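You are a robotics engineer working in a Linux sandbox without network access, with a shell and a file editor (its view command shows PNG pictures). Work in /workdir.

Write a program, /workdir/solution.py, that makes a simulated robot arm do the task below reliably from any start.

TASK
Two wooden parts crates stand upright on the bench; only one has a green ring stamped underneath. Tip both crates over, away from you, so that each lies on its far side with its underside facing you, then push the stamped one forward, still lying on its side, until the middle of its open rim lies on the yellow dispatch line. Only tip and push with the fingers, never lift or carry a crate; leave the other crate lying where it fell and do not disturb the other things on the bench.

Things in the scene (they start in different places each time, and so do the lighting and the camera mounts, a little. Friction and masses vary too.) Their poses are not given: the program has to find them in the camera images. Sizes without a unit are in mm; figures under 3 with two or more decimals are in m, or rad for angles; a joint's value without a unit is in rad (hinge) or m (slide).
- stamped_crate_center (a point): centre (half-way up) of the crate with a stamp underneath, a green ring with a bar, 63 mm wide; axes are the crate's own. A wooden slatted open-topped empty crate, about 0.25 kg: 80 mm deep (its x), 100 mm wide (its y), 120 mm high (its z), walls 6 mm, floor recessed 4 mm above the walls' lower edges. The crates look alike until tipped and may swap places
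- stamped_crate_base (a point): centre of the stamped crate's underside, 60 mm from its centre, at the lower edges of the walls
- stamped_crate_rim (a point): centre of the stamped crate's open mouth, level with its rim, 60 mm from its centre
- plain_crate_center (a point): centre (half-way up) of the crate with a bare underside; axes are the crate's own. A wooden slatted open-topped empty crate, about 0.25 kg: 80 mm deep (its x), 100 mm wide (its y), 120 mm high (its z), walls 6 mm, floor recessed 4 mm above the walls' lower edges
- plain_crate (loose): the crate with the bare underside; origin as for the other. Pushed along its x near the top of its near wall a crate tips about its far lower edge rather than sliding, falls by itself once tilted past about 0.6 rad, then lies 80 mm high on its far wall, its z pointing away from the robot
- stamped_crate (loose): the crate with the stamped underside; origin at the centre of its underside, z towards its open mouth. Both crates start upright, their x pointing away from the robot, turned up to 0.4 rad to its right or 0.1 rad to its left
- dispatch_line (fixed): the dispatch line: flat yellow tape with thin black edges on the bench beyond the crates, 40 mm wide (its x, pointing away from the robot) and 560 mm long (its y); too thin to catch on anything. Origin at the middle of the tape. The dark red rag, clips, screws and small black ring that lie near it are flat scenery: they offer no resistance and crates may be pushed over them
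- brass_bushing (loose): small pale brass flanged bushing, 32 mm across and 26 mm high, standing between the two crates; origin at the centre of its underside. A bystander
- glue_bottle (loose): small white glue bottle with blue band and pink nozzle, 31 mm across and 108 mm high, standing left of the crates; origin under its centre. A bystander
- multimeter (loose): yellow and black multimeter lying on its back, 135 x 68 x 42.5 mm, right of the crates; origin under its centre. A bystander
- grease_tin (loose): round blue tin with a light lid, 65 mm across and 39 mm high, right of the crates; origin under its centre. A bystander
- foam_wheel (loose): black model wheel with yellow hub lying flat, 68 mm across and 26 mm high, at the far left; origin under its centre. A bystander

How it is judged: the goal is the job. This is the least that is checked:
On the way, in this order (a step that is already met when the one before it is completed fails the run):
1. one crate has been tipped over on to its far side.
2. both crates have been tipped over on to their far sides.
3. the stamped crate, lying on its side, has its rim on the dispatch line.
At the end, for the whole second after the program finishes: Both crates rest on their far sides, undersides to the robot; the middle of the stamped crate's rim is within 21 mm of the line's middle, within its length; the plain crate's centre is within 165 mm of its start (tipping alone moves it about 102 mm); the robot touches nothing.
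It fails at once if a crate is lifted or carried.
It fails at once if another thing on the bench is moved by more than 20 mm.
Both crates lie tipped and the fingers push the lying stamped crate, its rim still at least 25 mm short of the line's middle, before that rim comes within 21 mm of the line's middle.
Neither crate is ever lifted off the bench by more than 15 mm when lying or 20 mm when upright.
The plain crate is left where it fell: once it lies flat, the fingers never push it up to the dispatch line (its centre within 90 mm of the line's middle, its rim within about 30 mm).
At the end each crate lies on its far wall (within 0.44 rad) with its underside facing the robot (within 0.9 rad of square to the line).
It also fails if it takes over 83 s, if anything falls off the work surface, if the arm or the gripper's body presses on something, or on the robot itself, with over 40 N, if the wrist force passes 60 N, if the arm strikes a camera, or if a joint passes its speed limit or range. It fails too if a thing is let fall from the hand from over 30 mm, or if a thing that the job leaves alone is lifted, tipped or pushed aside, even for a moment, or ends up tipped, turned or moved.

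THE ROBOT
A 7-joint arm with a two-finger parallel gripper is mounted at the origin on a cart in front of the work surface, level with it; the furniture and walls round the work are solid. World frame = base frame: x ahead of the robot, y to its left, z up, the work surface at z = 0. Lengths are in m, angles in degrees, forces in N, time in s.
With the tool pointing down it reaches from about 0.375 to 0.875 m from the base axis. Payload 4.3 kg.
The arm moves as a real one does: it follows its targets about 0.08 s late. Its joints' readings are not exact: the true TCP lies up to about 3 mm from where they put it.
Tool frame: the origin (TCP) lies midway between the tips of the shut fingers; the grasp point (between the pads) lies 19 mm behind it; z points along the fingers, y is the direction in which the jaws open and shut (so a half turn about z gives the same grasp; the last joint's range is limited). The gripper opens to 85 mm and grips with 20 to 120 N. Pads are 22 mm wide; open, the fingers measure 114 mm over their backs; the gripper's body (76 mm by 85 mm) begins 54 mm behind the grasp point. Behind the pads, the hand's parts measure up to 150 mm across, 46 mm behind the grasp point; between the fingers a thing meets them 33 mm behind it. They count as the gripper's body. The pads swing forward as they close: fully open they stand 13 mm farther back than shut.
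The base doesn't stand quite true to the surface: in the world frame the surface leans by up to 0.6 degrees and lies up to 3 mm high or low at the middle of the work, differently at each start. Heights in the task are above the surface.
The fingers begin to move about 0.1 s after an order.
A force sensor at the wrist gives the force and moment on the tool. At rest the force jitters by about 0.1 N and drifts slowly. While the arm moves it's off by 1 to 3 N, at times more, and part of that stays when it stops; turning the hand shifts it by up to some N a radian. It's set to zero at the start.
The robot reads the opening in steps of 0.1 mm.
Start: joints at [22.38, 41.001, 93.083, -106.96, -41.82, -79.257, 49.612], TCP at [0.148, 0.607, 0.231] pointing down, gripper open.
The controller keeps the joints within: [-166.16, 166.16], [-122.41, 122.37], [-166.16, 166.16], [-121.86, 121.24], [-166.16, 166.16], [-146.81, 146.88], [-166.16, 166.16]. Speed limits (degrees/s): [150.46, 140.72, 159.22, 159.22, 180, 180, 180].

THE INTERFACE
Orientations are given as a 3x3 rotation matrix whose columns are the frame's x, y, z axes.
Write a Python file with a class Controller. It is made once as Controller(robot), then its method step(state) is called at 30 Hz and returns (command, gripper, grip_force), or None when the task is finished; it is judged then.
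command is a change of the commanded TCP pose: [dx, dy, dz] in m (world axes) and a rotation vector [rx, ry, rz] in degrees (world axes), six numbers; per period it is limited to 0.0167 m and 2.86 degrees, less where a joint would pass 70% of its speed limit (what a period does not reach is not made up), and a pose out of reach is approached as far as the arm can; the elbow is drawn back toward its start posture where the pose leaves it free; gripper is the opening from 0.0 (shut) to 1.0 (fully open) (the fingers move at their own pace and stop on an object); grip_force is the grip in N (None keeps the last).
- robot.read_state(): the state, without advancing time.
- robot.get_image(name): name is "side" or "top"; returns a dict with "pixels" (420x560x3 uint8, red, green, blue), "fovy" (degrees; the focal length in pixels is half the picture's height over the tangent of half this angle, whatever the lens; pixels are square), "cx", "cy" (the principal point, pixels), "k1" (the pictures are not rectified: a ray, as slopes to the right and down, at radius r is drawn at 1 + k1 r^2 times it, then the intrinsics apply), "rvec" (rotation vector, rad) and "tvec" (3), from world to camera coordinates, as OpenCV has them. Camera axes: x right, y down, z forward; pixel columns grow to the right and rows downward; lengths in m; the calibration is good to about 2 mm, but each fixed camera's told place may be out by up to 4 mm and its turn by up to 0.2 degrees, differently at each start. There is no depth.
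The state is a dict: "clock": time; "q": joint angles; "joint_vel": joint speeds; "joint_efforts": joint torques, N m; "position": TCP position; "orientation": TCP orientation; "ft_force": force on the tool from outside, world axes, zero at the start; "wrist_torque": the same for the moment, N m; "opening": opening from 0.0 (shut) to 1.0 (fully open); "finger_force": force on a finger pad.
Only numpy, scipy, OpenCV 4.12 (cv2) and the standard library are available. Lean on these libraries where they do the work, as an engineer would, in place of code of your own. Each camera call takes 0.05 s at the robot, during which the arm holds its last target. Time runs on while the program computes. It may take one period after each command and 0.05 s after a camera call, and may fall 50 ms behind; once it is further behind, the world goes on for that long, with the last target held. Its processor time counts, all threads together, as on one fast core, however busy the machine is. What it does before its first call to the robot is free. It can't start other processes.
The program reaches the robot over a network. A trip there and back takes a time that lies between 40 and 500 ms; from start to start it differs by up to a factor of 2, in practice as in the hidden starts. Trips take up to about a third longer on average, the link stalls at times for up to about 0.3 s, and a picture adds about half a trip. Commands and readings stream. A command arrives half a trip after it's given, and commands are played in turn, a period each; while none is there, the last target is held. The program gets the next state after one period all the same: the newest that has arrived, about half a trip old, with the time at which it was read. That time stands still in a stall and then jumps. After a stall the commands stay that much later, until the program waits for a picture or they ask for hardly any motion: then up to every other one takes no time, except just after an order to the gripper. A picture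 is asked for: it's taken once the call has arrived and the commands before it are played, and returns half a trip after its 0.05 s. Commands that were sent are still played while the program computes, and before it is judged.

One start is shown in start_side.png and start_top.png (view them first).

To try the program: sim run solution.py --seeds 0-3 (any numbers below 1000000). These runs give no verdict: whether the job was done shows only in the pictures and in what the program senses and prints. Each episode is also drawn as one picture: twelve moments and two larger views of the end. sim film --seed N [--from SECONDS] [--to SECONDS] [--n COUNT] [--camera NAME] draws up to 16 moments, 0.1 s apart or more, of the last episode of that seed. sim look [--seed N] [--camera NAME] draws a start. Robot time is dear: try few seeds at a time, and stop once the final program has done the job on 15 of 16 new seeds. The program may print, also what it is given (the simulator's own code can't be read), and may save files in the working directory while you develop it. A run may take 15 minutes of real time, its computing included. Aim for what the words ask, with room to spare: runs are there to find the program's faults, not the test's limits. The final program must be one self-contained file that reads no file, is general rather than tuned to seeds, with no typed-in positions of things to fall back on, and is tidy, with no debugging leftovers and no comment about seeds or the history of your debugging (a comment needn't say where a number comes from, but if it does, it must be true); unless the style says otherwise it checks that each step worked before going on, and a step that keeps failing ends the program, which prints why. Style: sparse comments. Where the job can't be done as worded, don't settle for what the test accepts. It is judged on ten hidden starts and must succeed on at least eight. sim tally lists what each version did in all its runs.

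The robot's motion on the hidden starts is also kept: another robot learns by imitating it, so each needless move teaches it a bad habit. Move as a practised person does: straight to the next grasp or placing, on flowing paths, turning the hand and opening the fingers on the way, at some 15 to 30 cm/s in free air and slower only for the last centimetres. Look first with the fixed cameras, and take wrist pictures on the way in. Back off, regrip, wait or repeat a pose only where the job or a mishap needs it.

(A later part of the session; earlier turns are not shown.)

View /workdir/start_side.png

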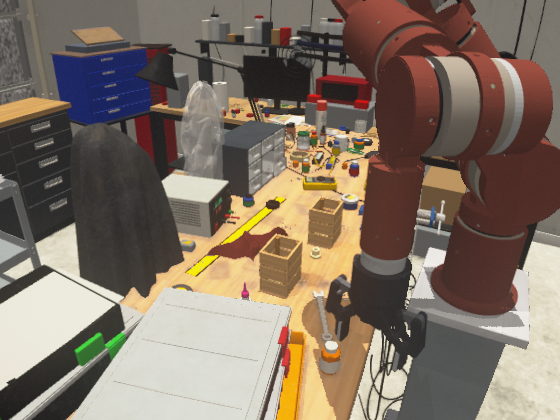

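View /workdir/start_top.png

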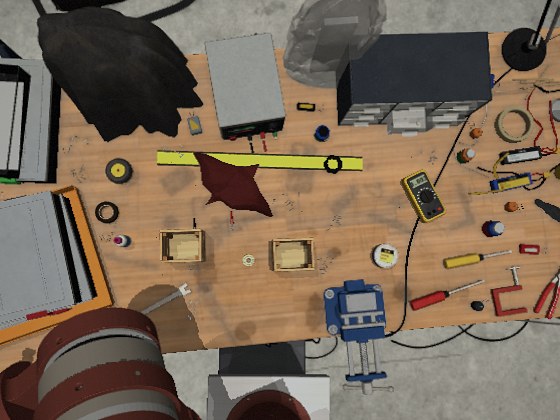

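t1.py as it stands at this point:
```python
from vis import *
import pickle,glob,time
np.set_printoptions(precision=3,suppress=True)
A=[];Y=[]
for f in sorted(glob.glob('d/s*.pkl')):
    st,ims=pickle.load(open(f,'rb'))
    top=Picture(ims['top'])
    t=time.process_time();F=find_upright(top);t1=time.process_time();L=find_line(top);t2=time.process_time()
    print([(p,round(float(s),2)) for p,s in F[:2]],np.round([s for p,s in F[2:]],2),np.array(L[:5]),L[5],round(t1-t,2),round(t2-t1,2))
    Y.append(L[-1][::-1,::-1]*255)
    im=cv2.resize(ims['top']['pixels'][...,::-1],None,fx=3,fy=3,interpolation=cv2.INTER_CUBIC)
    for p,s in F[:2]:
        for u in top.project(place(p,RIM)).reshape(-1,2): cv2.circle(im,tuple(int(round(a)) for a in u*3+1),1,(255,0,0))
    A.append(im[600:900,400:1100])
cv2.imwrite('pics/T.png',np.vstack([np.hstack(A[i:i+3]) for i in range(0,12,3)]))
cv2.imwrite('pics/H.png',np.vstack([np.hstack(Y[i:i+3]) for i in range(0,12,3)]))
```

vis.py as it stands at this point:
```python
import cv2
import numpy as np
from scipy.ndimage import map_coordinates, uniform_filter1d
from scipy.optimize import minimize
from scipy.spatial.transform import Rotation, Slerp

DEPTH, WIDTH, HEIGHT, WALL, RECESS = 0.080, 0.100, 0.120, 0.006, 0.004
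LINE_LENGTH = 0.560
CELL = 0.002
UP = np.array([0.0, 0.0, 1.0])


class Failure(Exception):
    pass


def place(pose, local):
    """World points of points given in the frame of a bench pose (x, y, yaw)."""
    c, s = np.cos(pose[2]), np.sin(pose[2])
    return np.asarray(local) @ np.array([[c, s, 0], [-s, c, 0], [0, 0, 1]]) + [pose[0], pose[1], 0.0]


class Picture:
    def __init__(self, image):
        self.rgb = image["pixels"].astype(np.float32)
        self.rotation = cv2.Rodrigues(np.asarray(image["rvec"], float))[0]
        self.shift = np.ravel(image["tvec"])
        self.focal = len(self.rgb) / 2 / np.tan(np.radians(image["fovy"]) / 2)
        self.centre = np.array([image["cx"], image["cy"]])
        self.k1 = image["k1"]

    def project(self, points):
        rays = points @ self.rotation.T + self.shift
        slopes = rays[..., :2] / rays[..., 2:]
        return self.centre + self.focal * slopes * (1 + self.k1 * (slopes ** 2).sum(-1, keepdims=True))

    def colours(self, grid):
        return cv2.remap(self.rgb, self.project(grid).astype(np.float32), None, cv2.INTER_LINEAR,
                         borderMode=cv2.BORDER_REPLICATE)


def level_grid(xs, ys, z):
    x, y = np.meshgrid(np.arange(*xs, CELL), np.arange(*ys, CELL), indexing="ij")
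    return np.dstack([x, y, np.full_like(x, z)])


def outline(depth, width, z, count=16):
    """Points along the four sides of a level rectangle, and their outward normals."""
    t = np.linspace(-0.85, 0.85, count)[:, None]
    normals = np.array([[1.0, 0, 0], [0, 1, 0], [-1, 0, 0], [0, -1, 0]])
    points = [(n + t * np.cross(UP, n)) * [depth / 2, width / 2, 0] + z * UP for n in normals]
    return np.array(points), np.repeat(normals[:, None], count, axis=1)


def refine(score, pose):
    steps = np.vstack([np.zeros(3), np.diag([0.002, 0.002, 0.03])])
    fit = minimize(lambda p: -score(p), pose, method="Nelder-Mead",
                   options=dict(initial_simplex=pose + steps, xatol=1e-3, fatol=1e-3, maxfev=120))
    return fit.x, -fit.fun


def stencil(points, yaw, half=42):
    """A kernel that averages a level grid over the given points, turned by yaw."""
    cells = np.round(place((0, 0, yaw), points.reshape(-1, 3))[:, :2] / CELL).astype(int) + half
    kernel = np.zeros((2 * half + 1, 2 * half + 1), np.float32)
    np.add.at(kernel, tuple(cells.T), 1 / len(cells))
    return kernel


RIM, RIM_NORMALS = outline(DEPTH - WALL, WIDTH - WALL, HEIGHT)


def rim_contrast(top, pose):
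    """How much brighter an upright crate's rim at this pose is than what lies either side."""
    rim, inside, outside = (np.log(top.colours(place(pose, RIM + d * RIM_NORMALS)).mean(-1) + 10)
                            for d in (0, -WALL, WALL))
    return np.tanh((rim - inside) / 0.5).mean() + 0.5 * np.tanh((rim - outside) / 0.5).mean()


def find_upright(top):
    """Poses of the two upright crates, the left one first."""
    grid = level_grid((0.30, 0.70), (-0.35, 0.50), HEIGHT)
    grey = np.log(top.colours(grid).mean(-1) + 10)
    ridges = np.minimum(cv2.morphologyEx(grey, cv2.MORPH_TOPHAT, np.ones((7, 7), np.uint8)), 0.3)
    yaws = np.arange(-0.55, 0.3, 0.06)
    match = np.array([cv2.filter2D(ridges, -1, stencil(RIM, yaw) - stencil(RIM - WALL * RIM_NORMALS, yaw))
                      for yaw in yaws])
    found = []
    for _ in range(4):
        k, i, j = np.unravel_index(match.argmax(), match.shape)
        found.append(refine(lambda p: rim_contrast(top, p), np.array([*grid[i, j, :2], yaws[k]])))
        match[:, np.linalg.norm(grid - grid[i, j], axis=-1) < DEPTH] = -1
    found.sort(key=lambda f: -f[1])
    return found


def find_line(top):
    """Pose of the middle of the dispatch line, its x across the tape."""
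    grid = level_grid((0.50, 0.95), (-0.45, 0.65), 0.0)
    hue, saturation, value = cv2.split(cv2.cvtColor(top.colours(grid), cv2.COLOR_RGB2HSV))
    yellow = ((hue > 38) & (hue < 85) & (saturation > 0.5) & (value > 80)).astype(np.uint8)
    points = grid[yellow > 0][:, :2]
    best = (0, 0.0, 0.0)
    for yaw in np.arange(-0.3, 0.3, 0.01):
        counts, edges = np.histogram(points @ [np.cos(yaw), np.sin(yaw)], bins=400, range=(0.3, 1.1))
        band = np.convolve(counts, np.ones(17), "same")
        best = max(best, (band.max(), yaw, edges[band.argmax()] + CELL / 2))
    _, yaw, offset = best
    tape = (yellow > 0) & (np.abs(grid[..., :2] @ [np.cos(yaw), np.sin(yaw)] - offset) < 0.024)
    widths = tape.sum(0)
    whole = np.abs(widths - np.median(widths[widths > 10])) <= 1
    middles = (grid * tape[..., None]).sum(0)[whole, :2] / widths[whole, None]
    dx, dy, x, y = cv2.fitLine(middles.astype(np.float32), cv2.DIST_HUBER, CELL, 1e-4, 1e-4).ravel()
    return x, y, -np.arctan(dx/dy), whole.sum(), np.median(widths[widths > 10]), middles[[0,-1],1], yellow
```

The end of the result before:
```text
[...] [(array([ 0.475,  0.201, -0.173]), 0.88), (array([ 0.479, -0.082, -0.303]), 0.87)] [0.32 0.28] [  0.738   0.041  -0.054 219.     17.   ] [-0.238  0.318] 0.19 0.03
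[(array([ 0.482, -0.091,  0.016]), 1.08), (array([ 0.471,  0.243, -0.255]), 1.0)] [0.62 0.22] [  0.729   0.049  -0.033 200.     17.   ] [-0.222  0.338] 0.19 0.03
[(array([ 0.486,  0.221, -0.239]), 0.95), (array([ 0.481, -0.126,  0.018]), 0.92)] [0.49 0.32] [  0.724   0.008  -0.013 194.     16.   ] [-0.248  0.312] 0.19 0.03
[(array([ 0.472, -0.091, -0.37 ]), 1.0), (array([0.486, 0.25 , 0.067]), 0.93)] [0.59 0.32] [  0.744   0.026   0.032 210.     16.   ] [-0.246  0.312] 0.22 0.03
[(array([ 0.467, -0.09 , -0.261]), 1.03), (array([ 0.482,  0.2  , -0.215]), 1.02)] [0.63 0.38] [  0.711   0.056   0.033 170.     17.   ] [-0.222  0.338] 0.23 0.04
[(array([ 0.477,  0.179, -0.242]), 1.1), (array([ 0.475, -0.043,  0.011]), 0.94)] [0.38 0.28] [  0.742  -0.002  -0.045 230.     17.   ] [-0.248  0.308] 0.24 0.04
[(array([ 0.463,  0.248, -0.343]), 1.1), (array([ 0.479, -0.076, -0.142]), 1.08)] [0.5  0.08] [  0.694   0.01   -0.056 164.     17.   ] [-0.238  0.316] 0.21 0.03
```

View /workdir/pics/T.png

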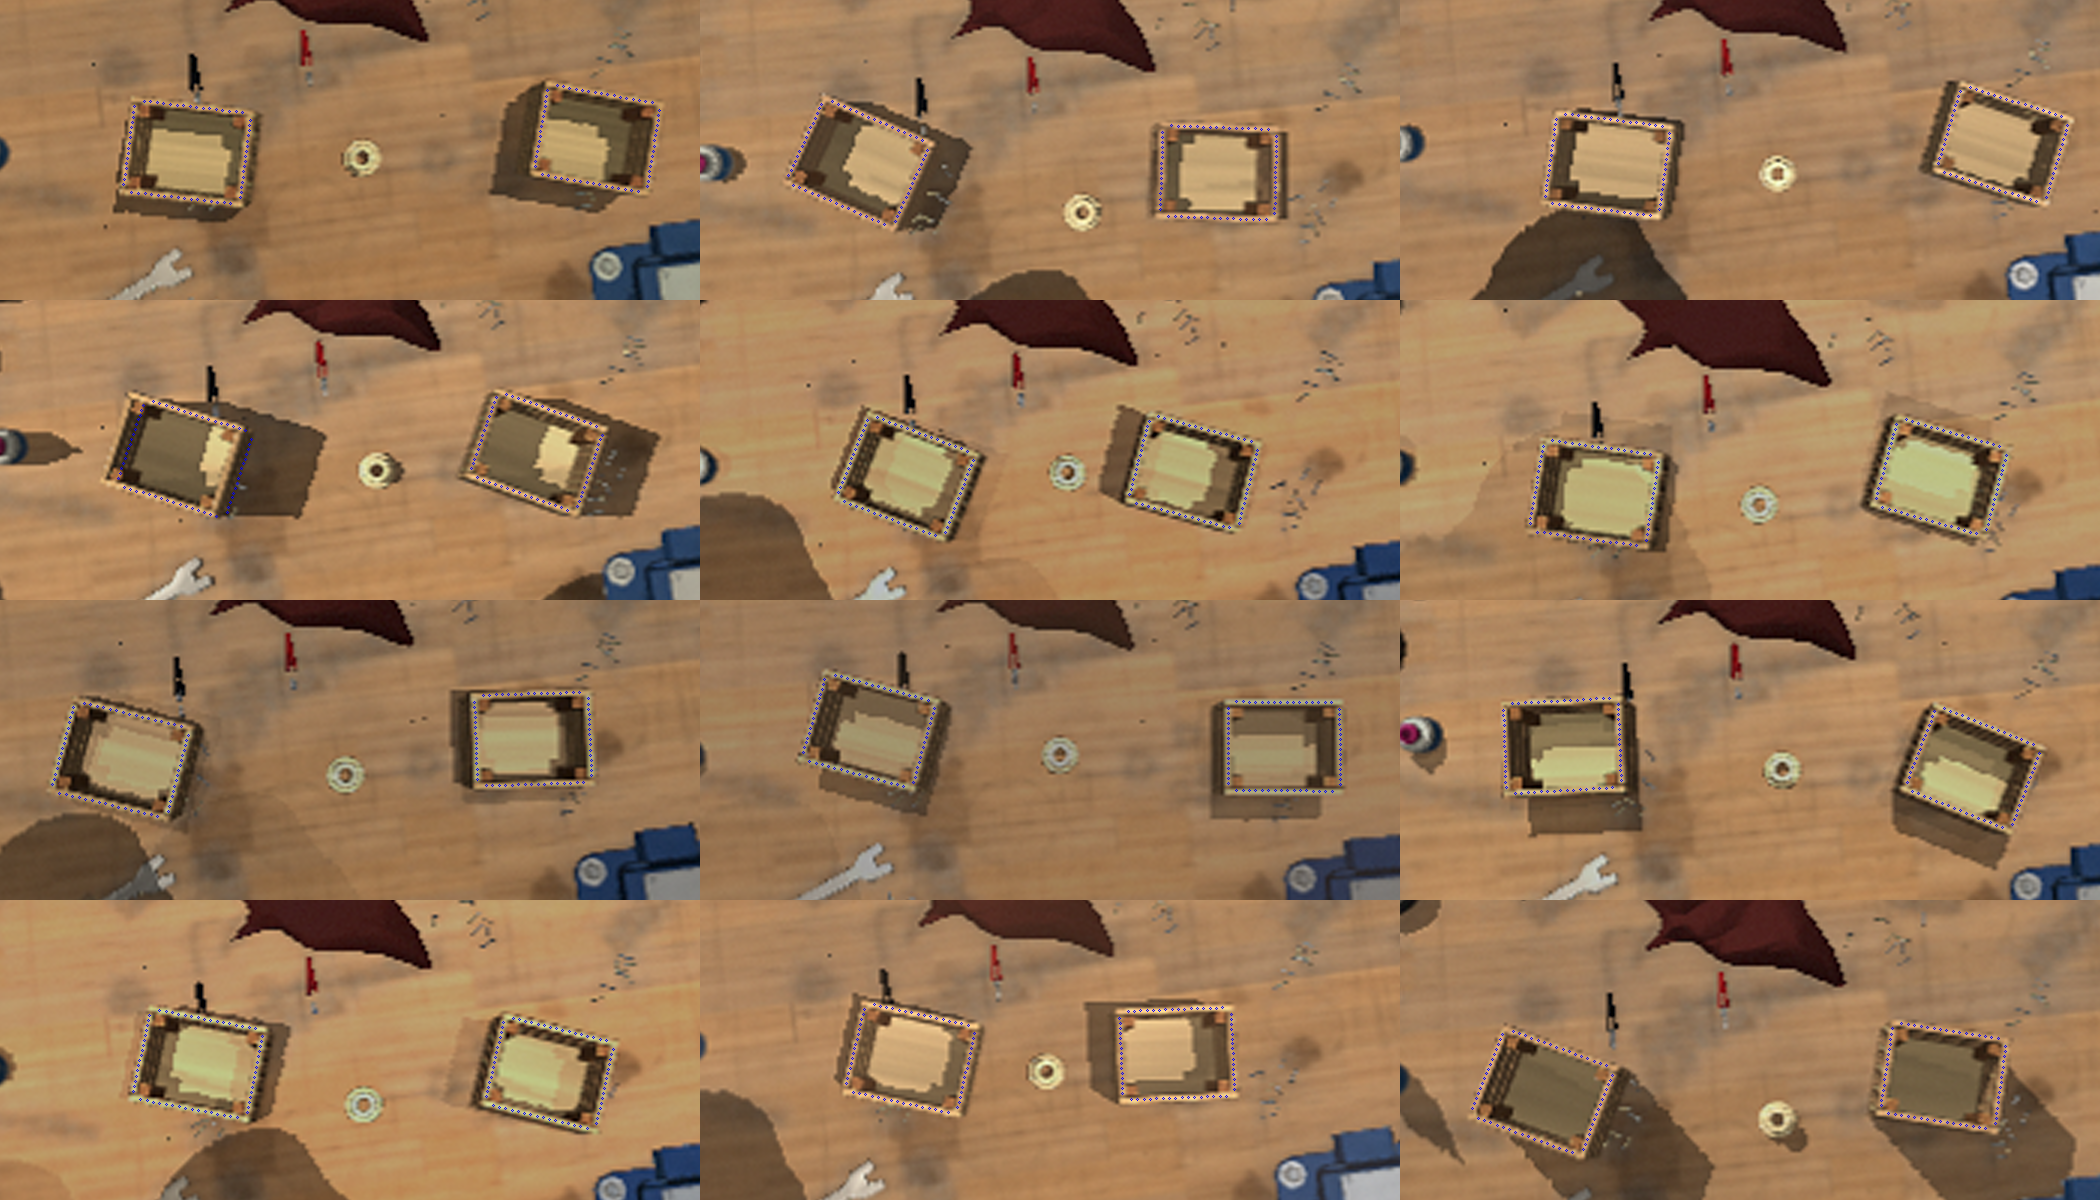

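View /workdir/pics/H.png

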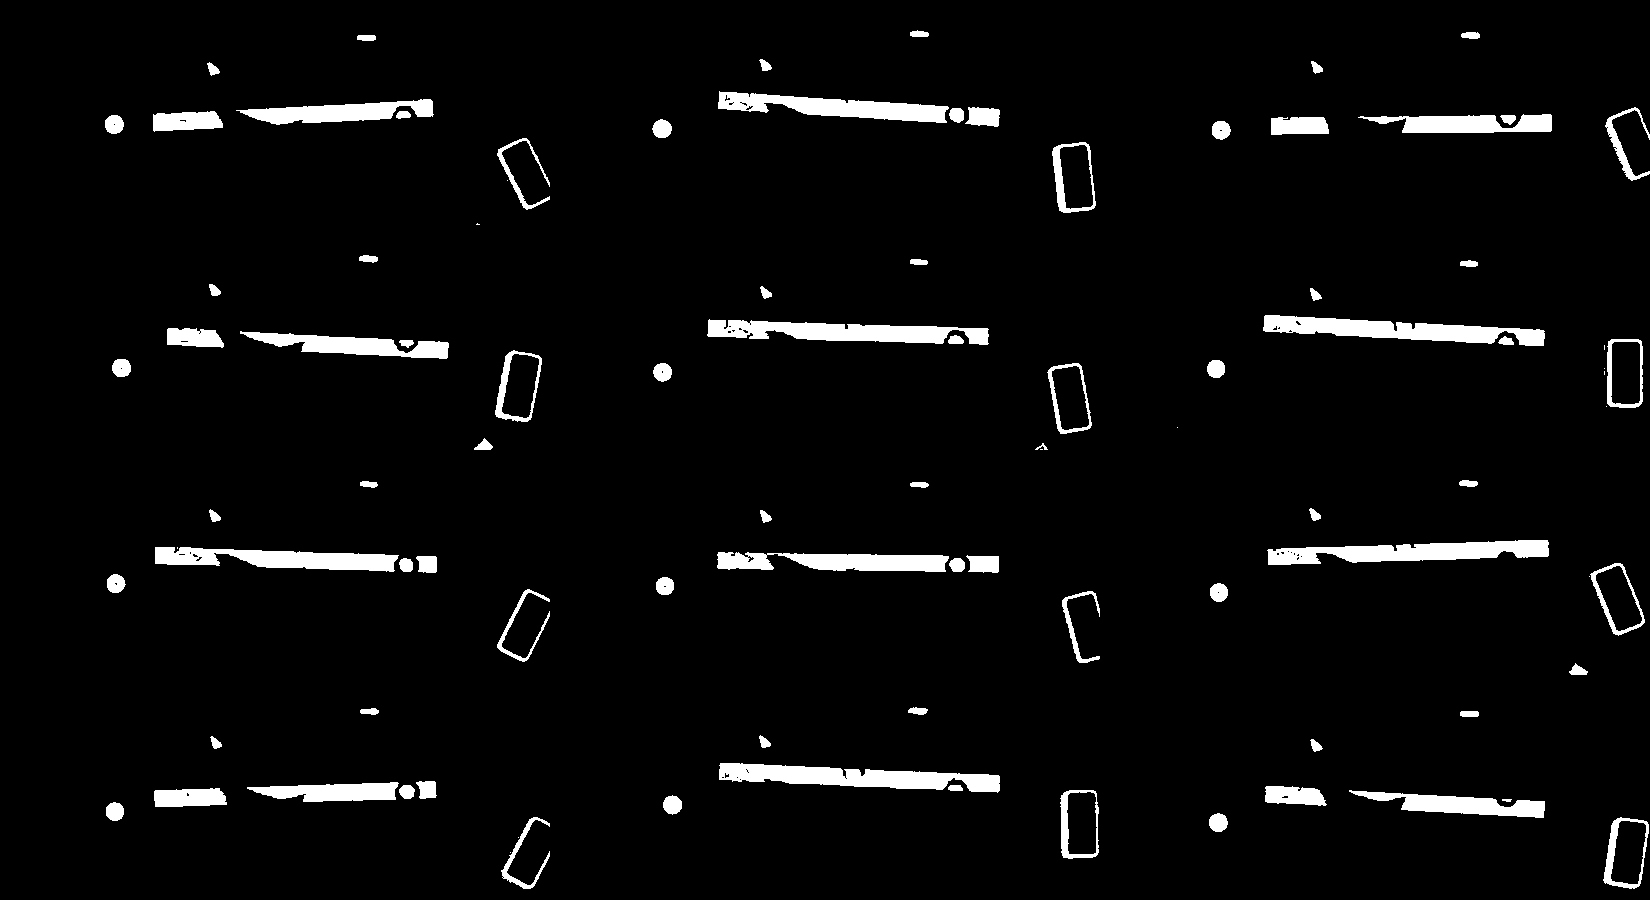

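```bash
cd /workdir; python3 - <<'E'
s=open('vis.py').read()
s=s[:s.index('def stencil')]
s+='''RIM, RIM_NORMALS = outline(DEPTH - WALL, WIDTH - WALL, HEIGHT)


def brightness(colours):
    return np.log(colours.mean(-1) + 10)


def rim_contrast(rim, inside, outside):
    return np.tanh((rim - inside) / 0.5) + 0.5 * np.tanh((rim - outside) / 0.5)


def all_sides(sides):
    return (sides.mean(0) + sides.min(0)) / 2


def rim_score(top, pose):
    """How well an upright crate's thin bright rim shows at this pose."""
    bands = (brightness(top.colours(place(pose, RIM + d * RIM_NORMALS))) for d in (0, -WALL, WALL))
    return all_sides(rim_contrast(*bands).mean(1))


def find_upright(top):
    """Poses of the two upright crates, the left one first."""
    grid = level_grid((0.28, 0.72), (-0.35, 0.50), HEIGHT)
    grey = brightness(top.colours(grid))
    shifts = np.round(RIM_NORMALS[:, 0, :2] * WALL / CELL).astype(int)
    contrasts = [rim_contrast(grey, np.roll(grey, s, (0, 1)), np.roll(grey, -s, (0, 1))) for s in shifts]
    margin = 32
    centres = grid[margin:-margin, margin:-margin, :2]
    rows, columns = centres.shape[:2]
    yaws = np.arange(-0.55, 0.3, 0.05)
    match = []
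    for yaw in yaws:
        cells = np.round(place((0, 0, yaw), RIM)[..., :2] / CELL).astype(int) + margin
        sides = [sum(contrast[i:i + rows, j:j + columns] for i, j in side) / len(side)
                 for contrast, side in zip(contrasts, cells)]
        match.append(all_sides(np.array(sides)))
    match = np.array(match)
    poses = []
    for _ in range(2):
        k, i, j = np.unravel_index(match.argmax(), match.shape)
        pose, score = refine(lambda p: rim_score(top, p), np.array([*centres[i, j], yaws[k]]))
        if score < 0.4:
            raise Failure("two upright crates are not in view")
        poses.append(pose)
        match[:, np.linalg.norm(centres - pose[:2], axis=-1) < WIDTH] = -1
    return sorted(poses, key=lambda pose: -pose[1])


def find_line(top):
    """Pose of the middle of the dispatch line, its x across the tape."""
    grid = level_grid((0.50, 0.95), (-0.45, 0.60), 0.0)
    hue, saturation, value = cv2.split(cv2.cvtColor(top.colours(grid), cv2.COLOR_RGB2HSV))
    yellow = (hue > 36) & (hue < 90) & (saturation > 0.47) & (value > 60)
    points = grid[yellow][:, :2]
    bands = []
    for yaw in np.arange(-0.3, 0.3, 0.01):
        counts, edges = np.histogram(points @ [np.cos(yaw), np.sin(yaw)], bins=400, range=(0.3, 1.1))
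        band = uniform_filter1d(counts.astype(float), 17)
        bands.append((band.max(), yaw, edges[band.argmax()] + CELL / 2))
    _, yaw, offset = max(bands)
    tape = yellow & (np.abs(grid[..., :2] @ [np.cos(yaw), np.sin(yaw)] - offset) < 0.024)
    widths = tape.sum(0)
    if np.sum(widths > 12) * CELL < LINE_LENGTH / 4:
        raise Failure("the dispatch line is not in view")
    middle_y = grid[0, uniform_filter1d(widths.astype(float), int(LINE_LENGTH / CELL)).argmax(), 1]
    uncovered = np.abs(widths - np.median(widths[widths > 12])) <= 1
    uncovered &= np.abs(grid[0, :, 1] - middle_y) < LINE_LENGTH / 2
    middles = (grid * tape[..., None]).sum(0)[uncovered, :2] / widths[uncovered, None]
    dx, dy, x, y = cv2.fitLine(middles.astype(np.float32), cv2.DIST_HUBER, CELL, 1e-4, 1e-4).ravel()
    return np.array([x + (middle_y - y) * dx / dy, middle_y, -np.arctan(dx / dy)])


'''
open('vis.py','w').write(s)
E
cat > mot.py <<'E'
def hand(yaw, lean=0.0):
    """Fingers down, side by side across the heading, their tips leading by the lean."""
    return Rotation.from_euler("ZYX", [yaw, -lean, np.pi])


class Path:
    """Tool poses with speed limits, played as one flowing move."""

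    def __init__(self, position, rotation):
        self.points, self.rotations, self.speeds = [position], [rotation], [FREE_SPEED]

    @property
    def end(self):
        return self.points[-1]

    def through(self, points, rotations, speed):
        self.points += list(points)
        self.rotations += list(rotations)
        self.speeds += [speed] * len(points)
        return self

    def curve(self, controls, rotation, speed=FREE_SPEED):
        t = np.linspace(0, 1, 61)[1:]
        bezier = BPoly(np.array([self.end, *controls])[:, None], [0, 1])
        turn = Slerp([0, 1], Rotation.concatenate([self.rotations[-1], rotation]))
        return self.through(bezier(t), turn(t * t * (3 - 2 * t)), speed)

    def timed(self):
        points, rotations = np.array(self.points), Rotation.concatenate(self.rotations)
        turns = (rotations[1:] * rotations[:-1].inv()).magnitude()
        moves = np.diff(points, axis=0)
        lengths = np.maximum(np.linalg.norm(moves, axis=1), turns * FREE_SPEED / TURN_SPEED) + 1e-7
        speeds = np.array(self.speeds)
        bends = np.linalg.norm(np.diff(moves / lengths[:, None], axis=0), axis=1) / lengths[1:]
        speeds[1:-1] = np.minimum(speeds[1:-1], np.maximum(np.sqrt(ACCELERATION / (bends + 1e-6)), 0.05))
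        speeds[[0, -1]] = 0
        for order in (slice(None), slice(None, None, -1)):
            v, d = speeds[order], lengths[order]
            for i in range(len(d)):
                v[i + 1] = min(v[i + 1], np.sqrt(v[i] ** 2 + 2 * ACCELERATION * d[i]))
        times = np.r_[0, np.cumsum(2 * lengths / (speeds[1:] + speeds[:-1]))]
        ticks = np.linspace(0, times[-1], int(np.ceil(times[-1] / PERIOD)) + 1)
        ticks = np.pad(ticks, 1, "edge")
        positions = uniform_filter1d(make_interp_spline(times, points, k=1)(ticks), 3, axis=0, mode="nearest")
        return zip(positions[1:], Slerp(times, rotations)(ticks[1:]))


E
cat > const.py <<'E'
PERIOD = 1 / 30
FREE_SPEED, TIP_SPEED, PUSH_SPEED, TOUCH_SPEED = 0.28, 0.10, 0.10, 0.06
TURN_SPEED, ACCELERATION = 0.9, 0.8
PAD = 0.011
TIP_HEIGHT, TIP_ANGLE = 0.102, 0.76
PUSH_HEIGHT, PUSH_LEAN, PUSH_OPENING, TURN_RADIUS = 0.038, 0.26, 0.45, 0.3
HOVER = 0.14
FORCE_LIMIT = 20.0
E
cat > ctl0.py <<'E'
import pickle, time, os
class Controller:
    def __init__(self, robot):
        self.robot = robot
        self.state = robot.read_state()
        self.position = np.array(self.state["position"])
        self.rotation = Rotation.from_matrix(self.state["orientation"])
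        self.opening = 0.0
        self.plan = self.job()
        self.log=[];self.ims=[]
    def step(self, state):
        self.state = state
        self.log.append((state,self.position,self.rotation.as_matrix()))
        c=next(self.plan, None)
        if c is None: pickle.dump((self.log,self.ims),open('/workdir/d/r%d.pkl'%(time.time()*1000),'wb'))
        return c
    def look(self):
        self.ims.append({n:self.robot.get_image(n) for n in('top','side')}); return Picture(self.ims[-1]['top'])
    def play(self, path):
        for position, rotation in path.timed():
            command = np.r_[position - self.position, (rotation * self.rotation.inv()).as_rotvec(degrees=True)]
            self.position, self.rotation = position, rotation
            yield command, self.opening, 20
    def tip(self,path,crate):
        path.curve([place(crate,[-DEPTH/2-PAD,0,TIP_HEIGHT])],hand(crate[2]),TOUCH_SPEED)
        a=np.linspace(0,TIP_ANGLE,41)[1:]
        arc=Rotation.from_rotvec(np.outer(a,[0,1,0])).apply([-DEPTH,0,TIP_HEIGHT])+[DEPTH/2-PAD,0,0]
        path.through(place(crate,arc),[hand(crate[2])]*40,TIP_SPEED)
    def job(self):
        top=self.look(); L,R=find_upright(top); line=find_line(top); print(L,R,line)
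        p=Path(self.position,self.rotation)
        pre=place(L,[-DEPTH/2-PAD-.015,0,TIP_HEIGHT])
        mid=(p.end+pre)/2; mid[2]=p.end[2]
        p.curve([mid,place(L,[-DEPTH/2-PAD-.09,0,TIP_HEIGHT+.02]),pre],hand(L[2]))
        self.tip(p,L)
        p.curve([p.end+place((0,0,L[2]),[-.05,-.03,.02]),place(R,[-DEPTH/2-PAD-.03,.14,HOVER]),place(R,[-DEPTH/2-PAD-.025,0,TIP_HEIGHT])],hand(R[2]))
        yield from self.play(p)
        self.look()
        p=Path(self.position,self.rotation); self.tip(p,R)
        p.curve([place(R,[DEPTH/2-.06,0,HOVER])],hand(R[2],PUSH_LEAN/2))
        yield from self.play(p)
        self.look()
        self.opening=PUSH_OPENING
        p=Path(self.position,self.rotation)
        p.curve([place(R,[DEPTH/2-.07,0,PUSH_HEIGHT]),place(R,[DEPTH/2-.02,0,PUSH_HEIGHT])],hand(R[2],PUSH_LEAN))
        p.curve([place(R,[DEPTH/2+.06,0,PUSH_HEIGHT])],hand(R[2],PUSH_LEAN),PUSH_SPEED)
        p.curve([place(R,[DEPTH/2+.02,0,PUSH_HEIGHT]),place(R,[DEPTH/2+.01,0,PUSH_HEIGHT+.04])],hand(R[2],PUSH_LEAN))
        yield from self.play(p)
        self.look()
E
sed -i 's/from scipy.ndimage import map_coordinates, uniform_filter1d/from scipy.interpolate import BPoly, make_interp_spline\nfrom scipy.ndimage import uniform_filter1d/' vis.py
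cat vis.py const.py mot.py ctl0.py > dev.py
cat > t1.py <<'E'
from vis import *
import pickle,glob,time
np.set_printoptions(precision=3,suppress=True)
for f in sorted(glob.glob('d/s*.pkl')):
    st,ims=pickle.load(open(f,'rb'))
    top=Picture(ims['top'])
    t=time.process_time();F=find_upright(top);t1=time.process_time();L=find_line(top);t2=time.process_time()
    print([(p,round(float(rim_score(top,p)),2)) for p in F],L,round(t1-t,2),round(t2-t1,2))
E
python3 t1.py; sim run dev.py --seeds 0-1
```

```text
[(array([ 0.47 ,  0.207, -0.137]), 1.07), (array([ 0.474, -0.127, -0.188]), 0.87)] [0.718 0.064 0.051] 0.1 0.04
[(array([ 0.485,  0.248, -0.408]), 0.72), (array([ 0.478, -0.046, -0.034]), 1.02)] [ 0.731  0.032 -0.062] 0.09 0.04
[(array([ 0.466,  0.2  , -0.137]), 0.94), (array([ 0.479, -0.127, -0.314]), 0.92)] [0.7   0.028 0.01 ] 0.08 0.03
[(array([ 0.48 ,  0.232, -0.324]), 0.73), (array([ 0.474, -0.072, -0.367]), 1.07)] [ 0.712  0.034 -0.051] 0.08 0.03
[(array([ 0.466,  0.198, -0.37 ]), 0.86), (array([ 0.465, -0.04 , -0.272]), 0.87)] [ 0.734  0.054 -0.031] 0.08 0.03
[(array([ 0.475,  0.2  , -0.148]), 0.78), (array([ 0.479, -0.082, -0.303]), 0.76)] [ 0.738  0.042 -0.054] 0.08 0.03
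[(array([ 0.471,  0.243, -0.259]), 0.91), (array([ 0.482, -0.091,  0.025]), 0.95)] [ 0.729  0.058 -0.033] 0.1 0.04
[(array([ 0.486,  0.22 , -0.225]), 0.87), (array([ 0.48 , -0.126,  0.017]), 0.88)] [ 0.724  0.032 -0.014] 0.11 0.04
[(array([0.486, 0.249, 0.07 ]), 0.84), (array([ 0.472, -0.091, -0.376]), 0.88)] [0.744 0.034 0.032] 0.1 0.04
[(array([ 0.482,  0.2  , -0.214]), 0.88), (array([ 0.467, -0.09 , -0.27 ]), 0.9)] [0.711 0.06  0.033] 0.11 0.04
[(array([ 0.477,  0.179, -0.245]), 1.05), (array([ 0.475, -0.043,  0.023]), 0.71)] [ 0.744  0.03  -0.045] 0.1 0.04
[(array([ 0.463,  0.248, -0.337]), 1.0), (array([ 0.478, -0.076, -0.145]), 1.04)] [ 0.695  0.04  -0.057] 0.11 0.04
seed 0: ran (12.28 s)
  peaks (forces smoothed over 0.04 s; joint_speed as a share of its limit): {'wrist_N': 4.74, 'joint_speed': 0.77}
  printed:
    [ 0.48458335  0.24751937 -0.40826538] [ 0.47791947 -0.0462586  -0.033656  ] [ 0.73088549  0.032      -0.06198092]
seed 1: stopped at 8.61 s: the force at the wrist passed 60 N (8.61 s)
  peaks (forces smoothed over 0.04 s; joint_speed as a share of its limit): {'wrist_N': 131.92, 'joint_speed': 0.85}
  printed:
    [ 0.47007882  0.20724579 -0.13734337] [ 0.47425567 -0.12737535 -0.18837956] [0.71808738 0.064      0.05107744]
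seed 0 drawn, picture: /workdir/pics/film_14_0.png
seed 1 drawn, picture: /workdir/pics/film_14_1.png
2 run
```

View /workdir/pics/film_14_0.png

View /workdir/pics/film_14_1.png

```bash
cd /workdir; cat > lg.py <<'E'
import pickle,glob,sys,numpy as np,cv2
np.set_printoptions(precision=3,suppress=True,linewidth=200)
log,ims=pickle.load(open(sorted(glob.glob('d/r*.pkl'))[int(sys.argv[1])],'rb'))
for s,p,R in log[::5]: print('%.2f'%s['clock'],p,s['position'],s['q'].round(0),s['ft_force'].round(1),np.abs(s['joint_vel']).max().round(0))
cv2.imwrite('pics/T.png',np.vstack([np.hstack([cv2.resize(i[n]['pixels'][c][...,::-1],None,fx=2,fy=2) for i in ims[1:]]) for n,c in(('top',np.s_[110:340,110:400]),('side',np.s_[130:360,130:420]))]))
E
python3 lg.py -1
```

View /workdir/pics/T.png

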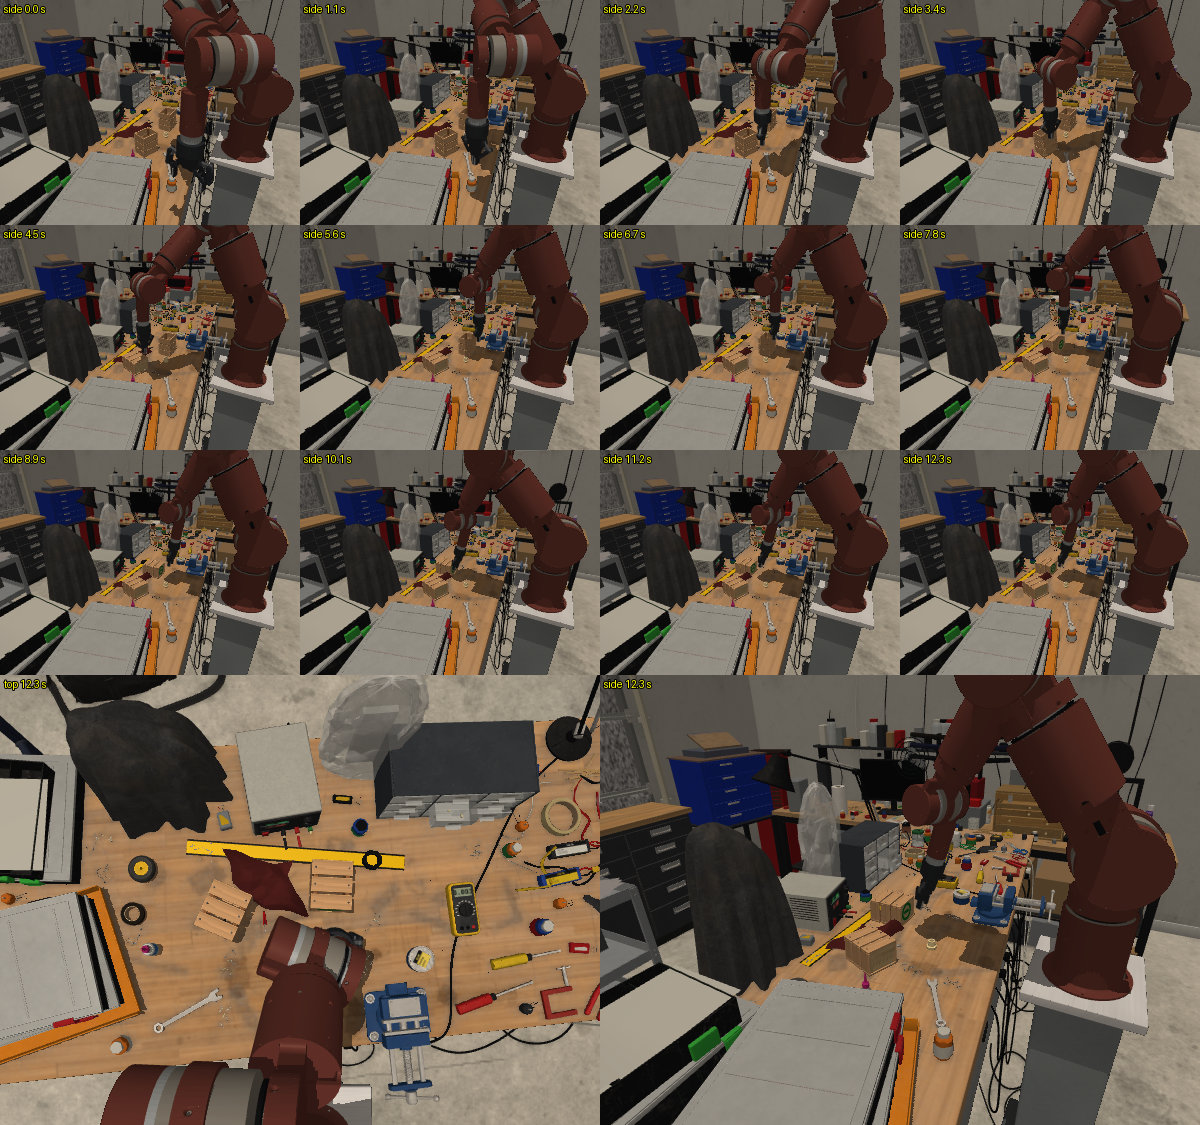

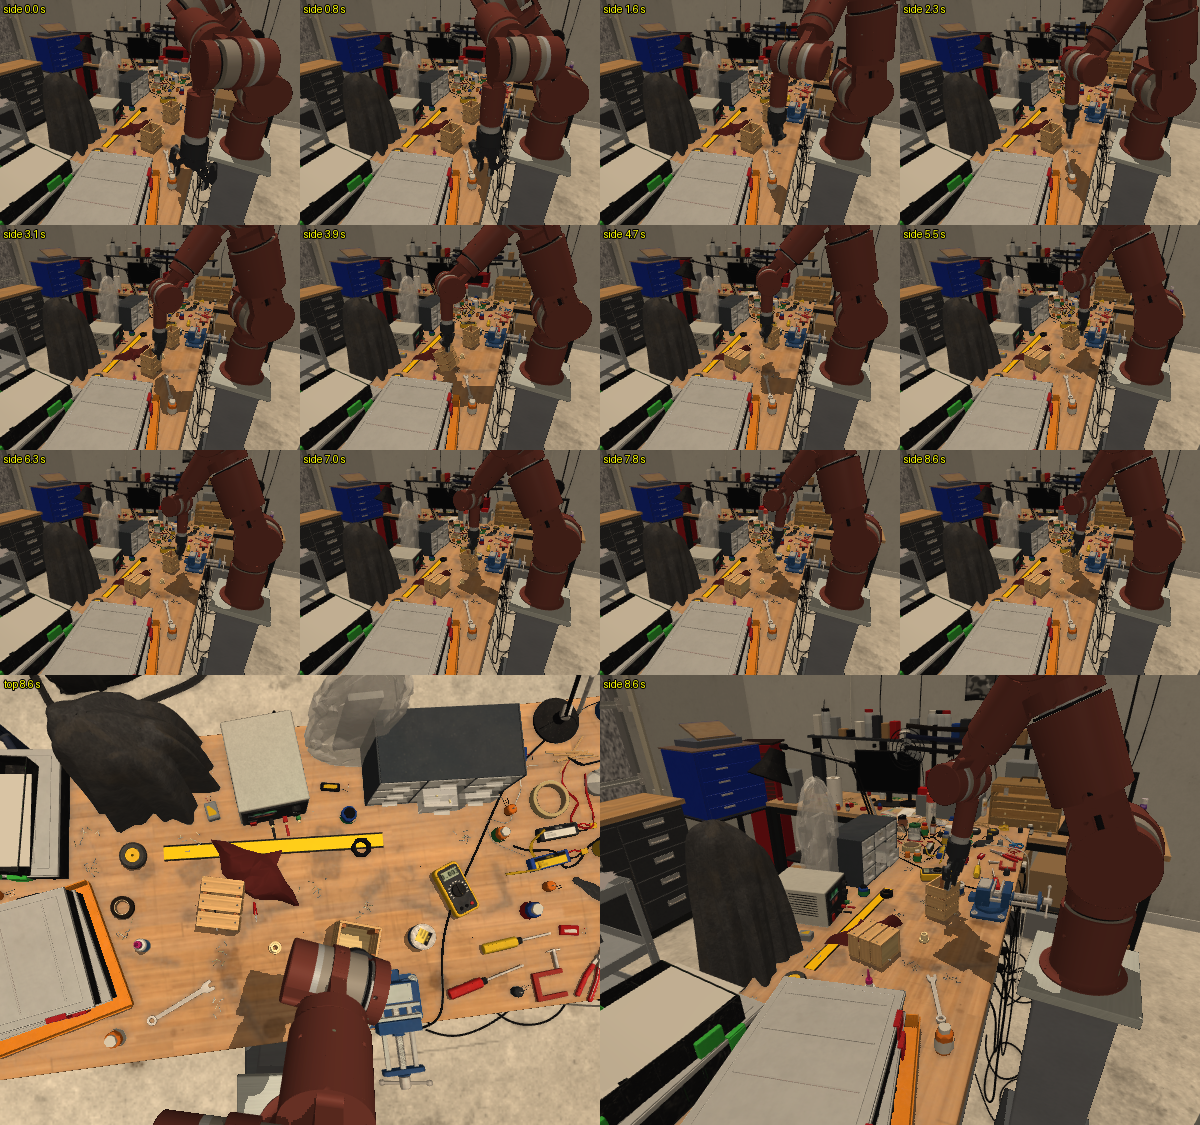

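```text
0.00 [0.148 0.607 0.231] [0.148 0.607 0.231] [  22.   41.   93. -107.  -42.  -79.   50.] [0. 0. 0.] 0.0
0.47 [0.153 0.6   0.231] [0.148 0.607 0.231] [  22.   41.   93. -107.  -42.  -79.   50.] [-0.3 -0.  -0.3] 1.0
0.63 [0.171 0.579 0.23 ] [0.153 0.603 0.232] [  21.   41.   94. -108.  -42.  -79.   49.] [-0.6  1.2 -0.2] 14.0
0.80 [0.198 0.544 0.226] [0.168 0.582 0.23 ] [  17.   39.   95. -110.  -40.  -77.   49.] [-1.   1.  -0.5] 32.0
0.97 [0.226 0.507 0.218] [0.195 0.548 0.227] [  11.   37.   97. -115.  -38.  -74.   50.] [-0.7  0.  -0.2] 39.0
1.14 [0.251 0.473 0.209] [0.224 0.511 0.22 ] [   5.   34.   98. -119.  -36.  -71.   52.] [1.5 0.2 0.2] 36.0
1.30 [0.271 0.446 0.199] [0.242 0.482 0.21 ] [   2.   28.   93. -122.  -31.  -63.   51.] [3.4 9.2 1.4] 87.0
1.48 [0.288 0.421 0.189] [0.28  0.442 0.205] [   8.   19.   74. -122.  -23.  -55.   47.] [ 4.5 -2.4  0.5] 98.0
1.64 [0.304 0.4   0.179] [0.293 0.422 0.196] [  14.   17.   62. -122.  -21.  -51.   48.] [ 4.4 -2.   1. ] 55.0
1.80 [0.319 0.379 0.169] [0.304 0.403 0.184] [  17.   18.   54. -122.  -19.  -49.   50.] [ 4.  -2.6 -0.4] 49.0
1.98 [0.333 0.36  0.159] [0.321 0.381 0.173] [  20.   18.   46. -122.  -18.  -47.   54.] [ 5.3 -4.5  0. ] 38.0
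2.14 [0.348 0.342 0.148] [0.335 0.362 0.162] [  21.   19.   40. -122.  -18.  -45.   59.] [ 5.1 -4.2  0. ] 30.0
2.31 [0.363 0.324 0.137] [0.349 0.344 0.152] [  22.   20.   36. -122.  -17.  -43.   63.] [ 5.9 -5.4  0.8] 31.0
2.47 [0.38  0.306 0.125] [0.362 0.327 0.141] [  22.   21.   33. -122.  -17.  -41.   69.] [ 6.1 -6.9  0. ] 33.0
2.64 [0.401 0.288 0.112] [0.375 0.309 0.127] [  22.   23.   30. -122.  -17.  -40.   74.] [ 5.9 -8.1 -0.2] 31.0
2.81 [0.42  0.275 0.103] [0.393 0.288 0.113] [  21.   25.   27. -121.  -17.  -38.   79.] [ 5.6 -9.6 -0.6] 19.0
2.98 [0.43  0.271 0.102] [0.417 0.275 0.103] [  20.   27.   25. -119.  -18.  -38.   80.] [  6.3 -10.3  -0.5] 10.0
3.14 [0.439 0.267 0.103] [0.43  0.272 0.101] [  19.   28.   25. -118.  -18.  -38.   79.] [  5.5 -10.1  -0.3] 6.0
3.30 [0.452 0.262 0.112] [0.438 0.268 0.104] [  18.   28.   25. -118.  -18.  -38.   78.] [ 3.5 -8.7  0.7] 8.0
3.48 [0.465 0.256 0.12 ] [0.451 0.263 0.111] [  16.   28.   26. -116.  -18.  -40.   76.] [ 3.7 -9.6  0.7] 11.0
3.63 [0.48  0.25  0.125] [0.464 0.257 0.119] [  15.   28.   26. -114.  -18.  -42.   75.] [ 4.7 -9.8 -1.2] 10.0
3.81 [0.495 0.243 0.128] [0.48  0.25  0.127] [  13.   28.   26. -112.  -18.  -44.   73.] [  5.5 -10.1  -0.4] 10.0
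3.98 [0.51  0.237 0.13 ] [0.494 0.245 0.13 ] [  11.   28.   27. -111.  -18.  -45.   72.] [ 4.9 -9.8  0.4] 12.0
4.13 [0.521 0.231 0.13 ] [0.508 0.238 0.13 ] [   9.   29.   29. -110.  -19.  -46.   71.] [  5.7 -11.1  -0.1] 14.0
4.31 [0.503 0.224 0.135] [0.521 0.232 0.129] [   7.   30.   30. -109.  -20.  -47.   71.] [  5.9 -10.4  -1.3] 11.0
4.47 [0.472 0.196 0.139] [0.509 0.226 0.133] [   5.   28.   32. -111.  -20.  -47.   71.] [ 6.8 -8.3 -0.8] 29.0
4.64 [0.447 0.157 0.138] [0.476 0.203 0.139] [   4.   24.   32. -117.  -18.  -44.   66.] [ 6.4 -8.8 -0.2] 48.0
4.81 [0.429 0.115 0.134] [0.448 0.164 0.141] [   5.   21.   27. -121.  -14.  -41.   54.] [ 5.3 -8.9 -0.2] 89.0
4.97 [0.416 0.071 0.127] [0.432 0.116 0.138] [  12.   21.   13. -122.   -7.  -38.   39.] [ 6.2 -8.8  0.6] 93.0
5.14 [0.407 0.026 0.119] [0.417 0.072 0.131] [  16.   22.    1. -122.   -1.  -36.   24.] [ 4.3 -8.2 -2. ] 86.0
5.30 [ 0.403 -0.016  0.109] [0.408 0.033 0.122] [  16.   24.   -6. -122.    4.  -35.   11.] [ 6.7 -7.3 -0.6] 75.0
5.46 [ 0.402 -0.039  0.103] [ 0.402 -0.007  0.112] [  14.   26.  -10. -122.    8.  -33.    0.] [ 5.2 -7.7  0.1] 48.0
5.99 [ 0.402 -0.044  0.102] [ 0.402 -0.043  0.103] [   8.   27.  -10. -122.    9.  -32.   -6.] [ 6.2 -6.7 -0.1] 1.0
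6.15 [ 0.41  -0.044  0.102] [ 0.402 -0.043  0.103] [   9.   27.  -10. -122.    9.  -32.   -6.] [ 6.1 -6.8 -0.4] 0.0
6.32 [ 0.419 -0.044  0.102] [ 0.407 -0.042  0.102] [   9.   28.  -10. -121.    9.  -32.   -6.] [ 5.1 -7.3  0.3] 9.0
6.49 [ 0.429 -0.045  0.104] [ 0.421 -0.041  0.102] [   8.   29.  -10. -119.    9.  -33.   -6.] [ 5.7 -6.9 -0.5] 10.0
6.66 [ 0.443 -0.045  0.113] [ 0.429 -0.043  0.103] [   8.   29.   -9. -118.    8.  -34.   -5.] [ 5.3 -6.3 -0.8] 12.0
6.83 [ 0.457 -0.046  0.12 ] [ 0.441 -0.045  0.112] [   8.   29.   -9. -115.    8.  -36.   -5.] [ 4.7 -6.6  1.2] 16.0
6.99 [ 0.473 -0.046  0.125] [ 0.46  -0.045  0.122] [   7.   29.   -9. -113.    7.  -38.   -4.] [ 5.8 -7.2 -0. ] 14.0
7.16 [ 0.489 -0.047  0.128] [ 0.475 -0.046  0.127] [   6.   30.   -8. -111.    6.  -40.   -3.] [ 5.5 -6.2  2. ] 12.0
7.33 [ 0.505 -0.047  0.13 ] [ 0.49  -0.046  0.129] [   5.   30.   -6. -109.    4.  -41.   -2.] [ 6.  -7.1  0.3] 16.0
7.48 [ 0.518 -0.048  0.129] [ 0.505 -0.046  0.13 ] [   2.   30.   -3. -107.    2.  -42.    0.] [ 6.1 -6.8 -0.1] 20.0
7.64 [ 0.498 -0.047  0.133] [ 0.519 -0.047  0.129] [  -0.   31.    0. -106.   -0.  -43.    2.] [ 6.2 -7.1 -0.6] 21.0
7.82 [ 0.469 -0.046  0.138] [ 0.51  -0.045  0.13 ] [  -1.   28.    2. -110.   -2.  -39.    3.] [ 7.9 -6.2 -0.2] 53.0
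7.98 [ 0.458 -0.046  0.14 ] [ 0.469 -0.047  0.137] [   1.   23.   -1. -120.    0.  -31.    2.] [ 3.4 -7.3  0.7] 36.0
8.49 [ 0.458 -0.046  0.136] [ 0.461 -0.042  0.139] [   5.   23.   -5. -120.    3.  -30.   -1.] [ 6.1 -7.1  1. ] 1.0
8.65 [ 0.456 -0.046  0.112] [ 0.462 -0.045  0.138] [   5.   23.   -5. -121.    4.  -29.   -2.] [ 6.  -8.   1.5] 11.0
8.82 [ 0.461 -0.046  0.071] [ 0.461 -0.047  0.118] [   7.   26.   -8. -121.    8.  -25.   -6.] [ 5.8 -6.7  1.4] 46.0
8.99 [ 0.477 -0.046  0.044] [ 0.464 -0.048  0.073] [  10.   32.  -12. -121.   22.  -17.  -19.] [ 5.5 -7.9  2.2] 97.0
9.16 [ 0.5   -0.047  0.038] [ 0.473 -0.049  0.04 ] [   8.   37.  -11. -122.   32.  -11.  -28.] [ 6.1 -7.4  0.9] 25.0
9.32 [ 0.516 -0.048  0.038] [ 0.492 -0.045  0.035] [   6.   37.   -9. -120.   32.  -10.  -29.] [ 5.4 -6.3  1. ] 19.0
9.45 [ 0.533 -0.048  0.038] [ 0.516 -0.049  0.041] [   7.   38.  -10. -117.   31.  -11.  -28.] [ 2.4 -7.1  2.4] 19.0
9.66 [ 0.549 -0.049  0.038] [ 0.531 -0.049  0.039] [   8.   39.  -11. -115.   30.  -13.  -27.] [ 3.6 -8.7  3.7] 6.0
9.82 [ 0.566 -0.049  0.038] [ 0.54  -0.047  0.037] [   8.   40.  -11. -113.   30.  -14.  -26.] [ 4.4 -6.6  0.5] 18.0
9.98 [ 0.576 -0.05   0.038] [ 0.562 -0.049  0.039] [   8.   41.  -12. -110.   28.  -15.  -24.] [ 4.5 -6.8  0.7] 14.0
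10.15 [ 0.554 -0.049  0.043] [ 0.575 -0.05   0.039] [   8.   42.  -12. -108.   26.  -16.  -22.] [ 4.  -7.   3.7] 17.0
10.32 [ 0.533 -0.048  0.063] [ 0.569 -0.046  0.038] [   7.   41.  -10. -110.   24.  -15.  -20.] [ 7.8 -7.   1.4] 26.0
10.49 [ 0.528 -0.048  0.077] [ 0.537 -0.046  0.051] [   7.   38.  -10. -114.   24.  -15.  -20.] [ 5.2 -7.7  1.1] 22.0
```

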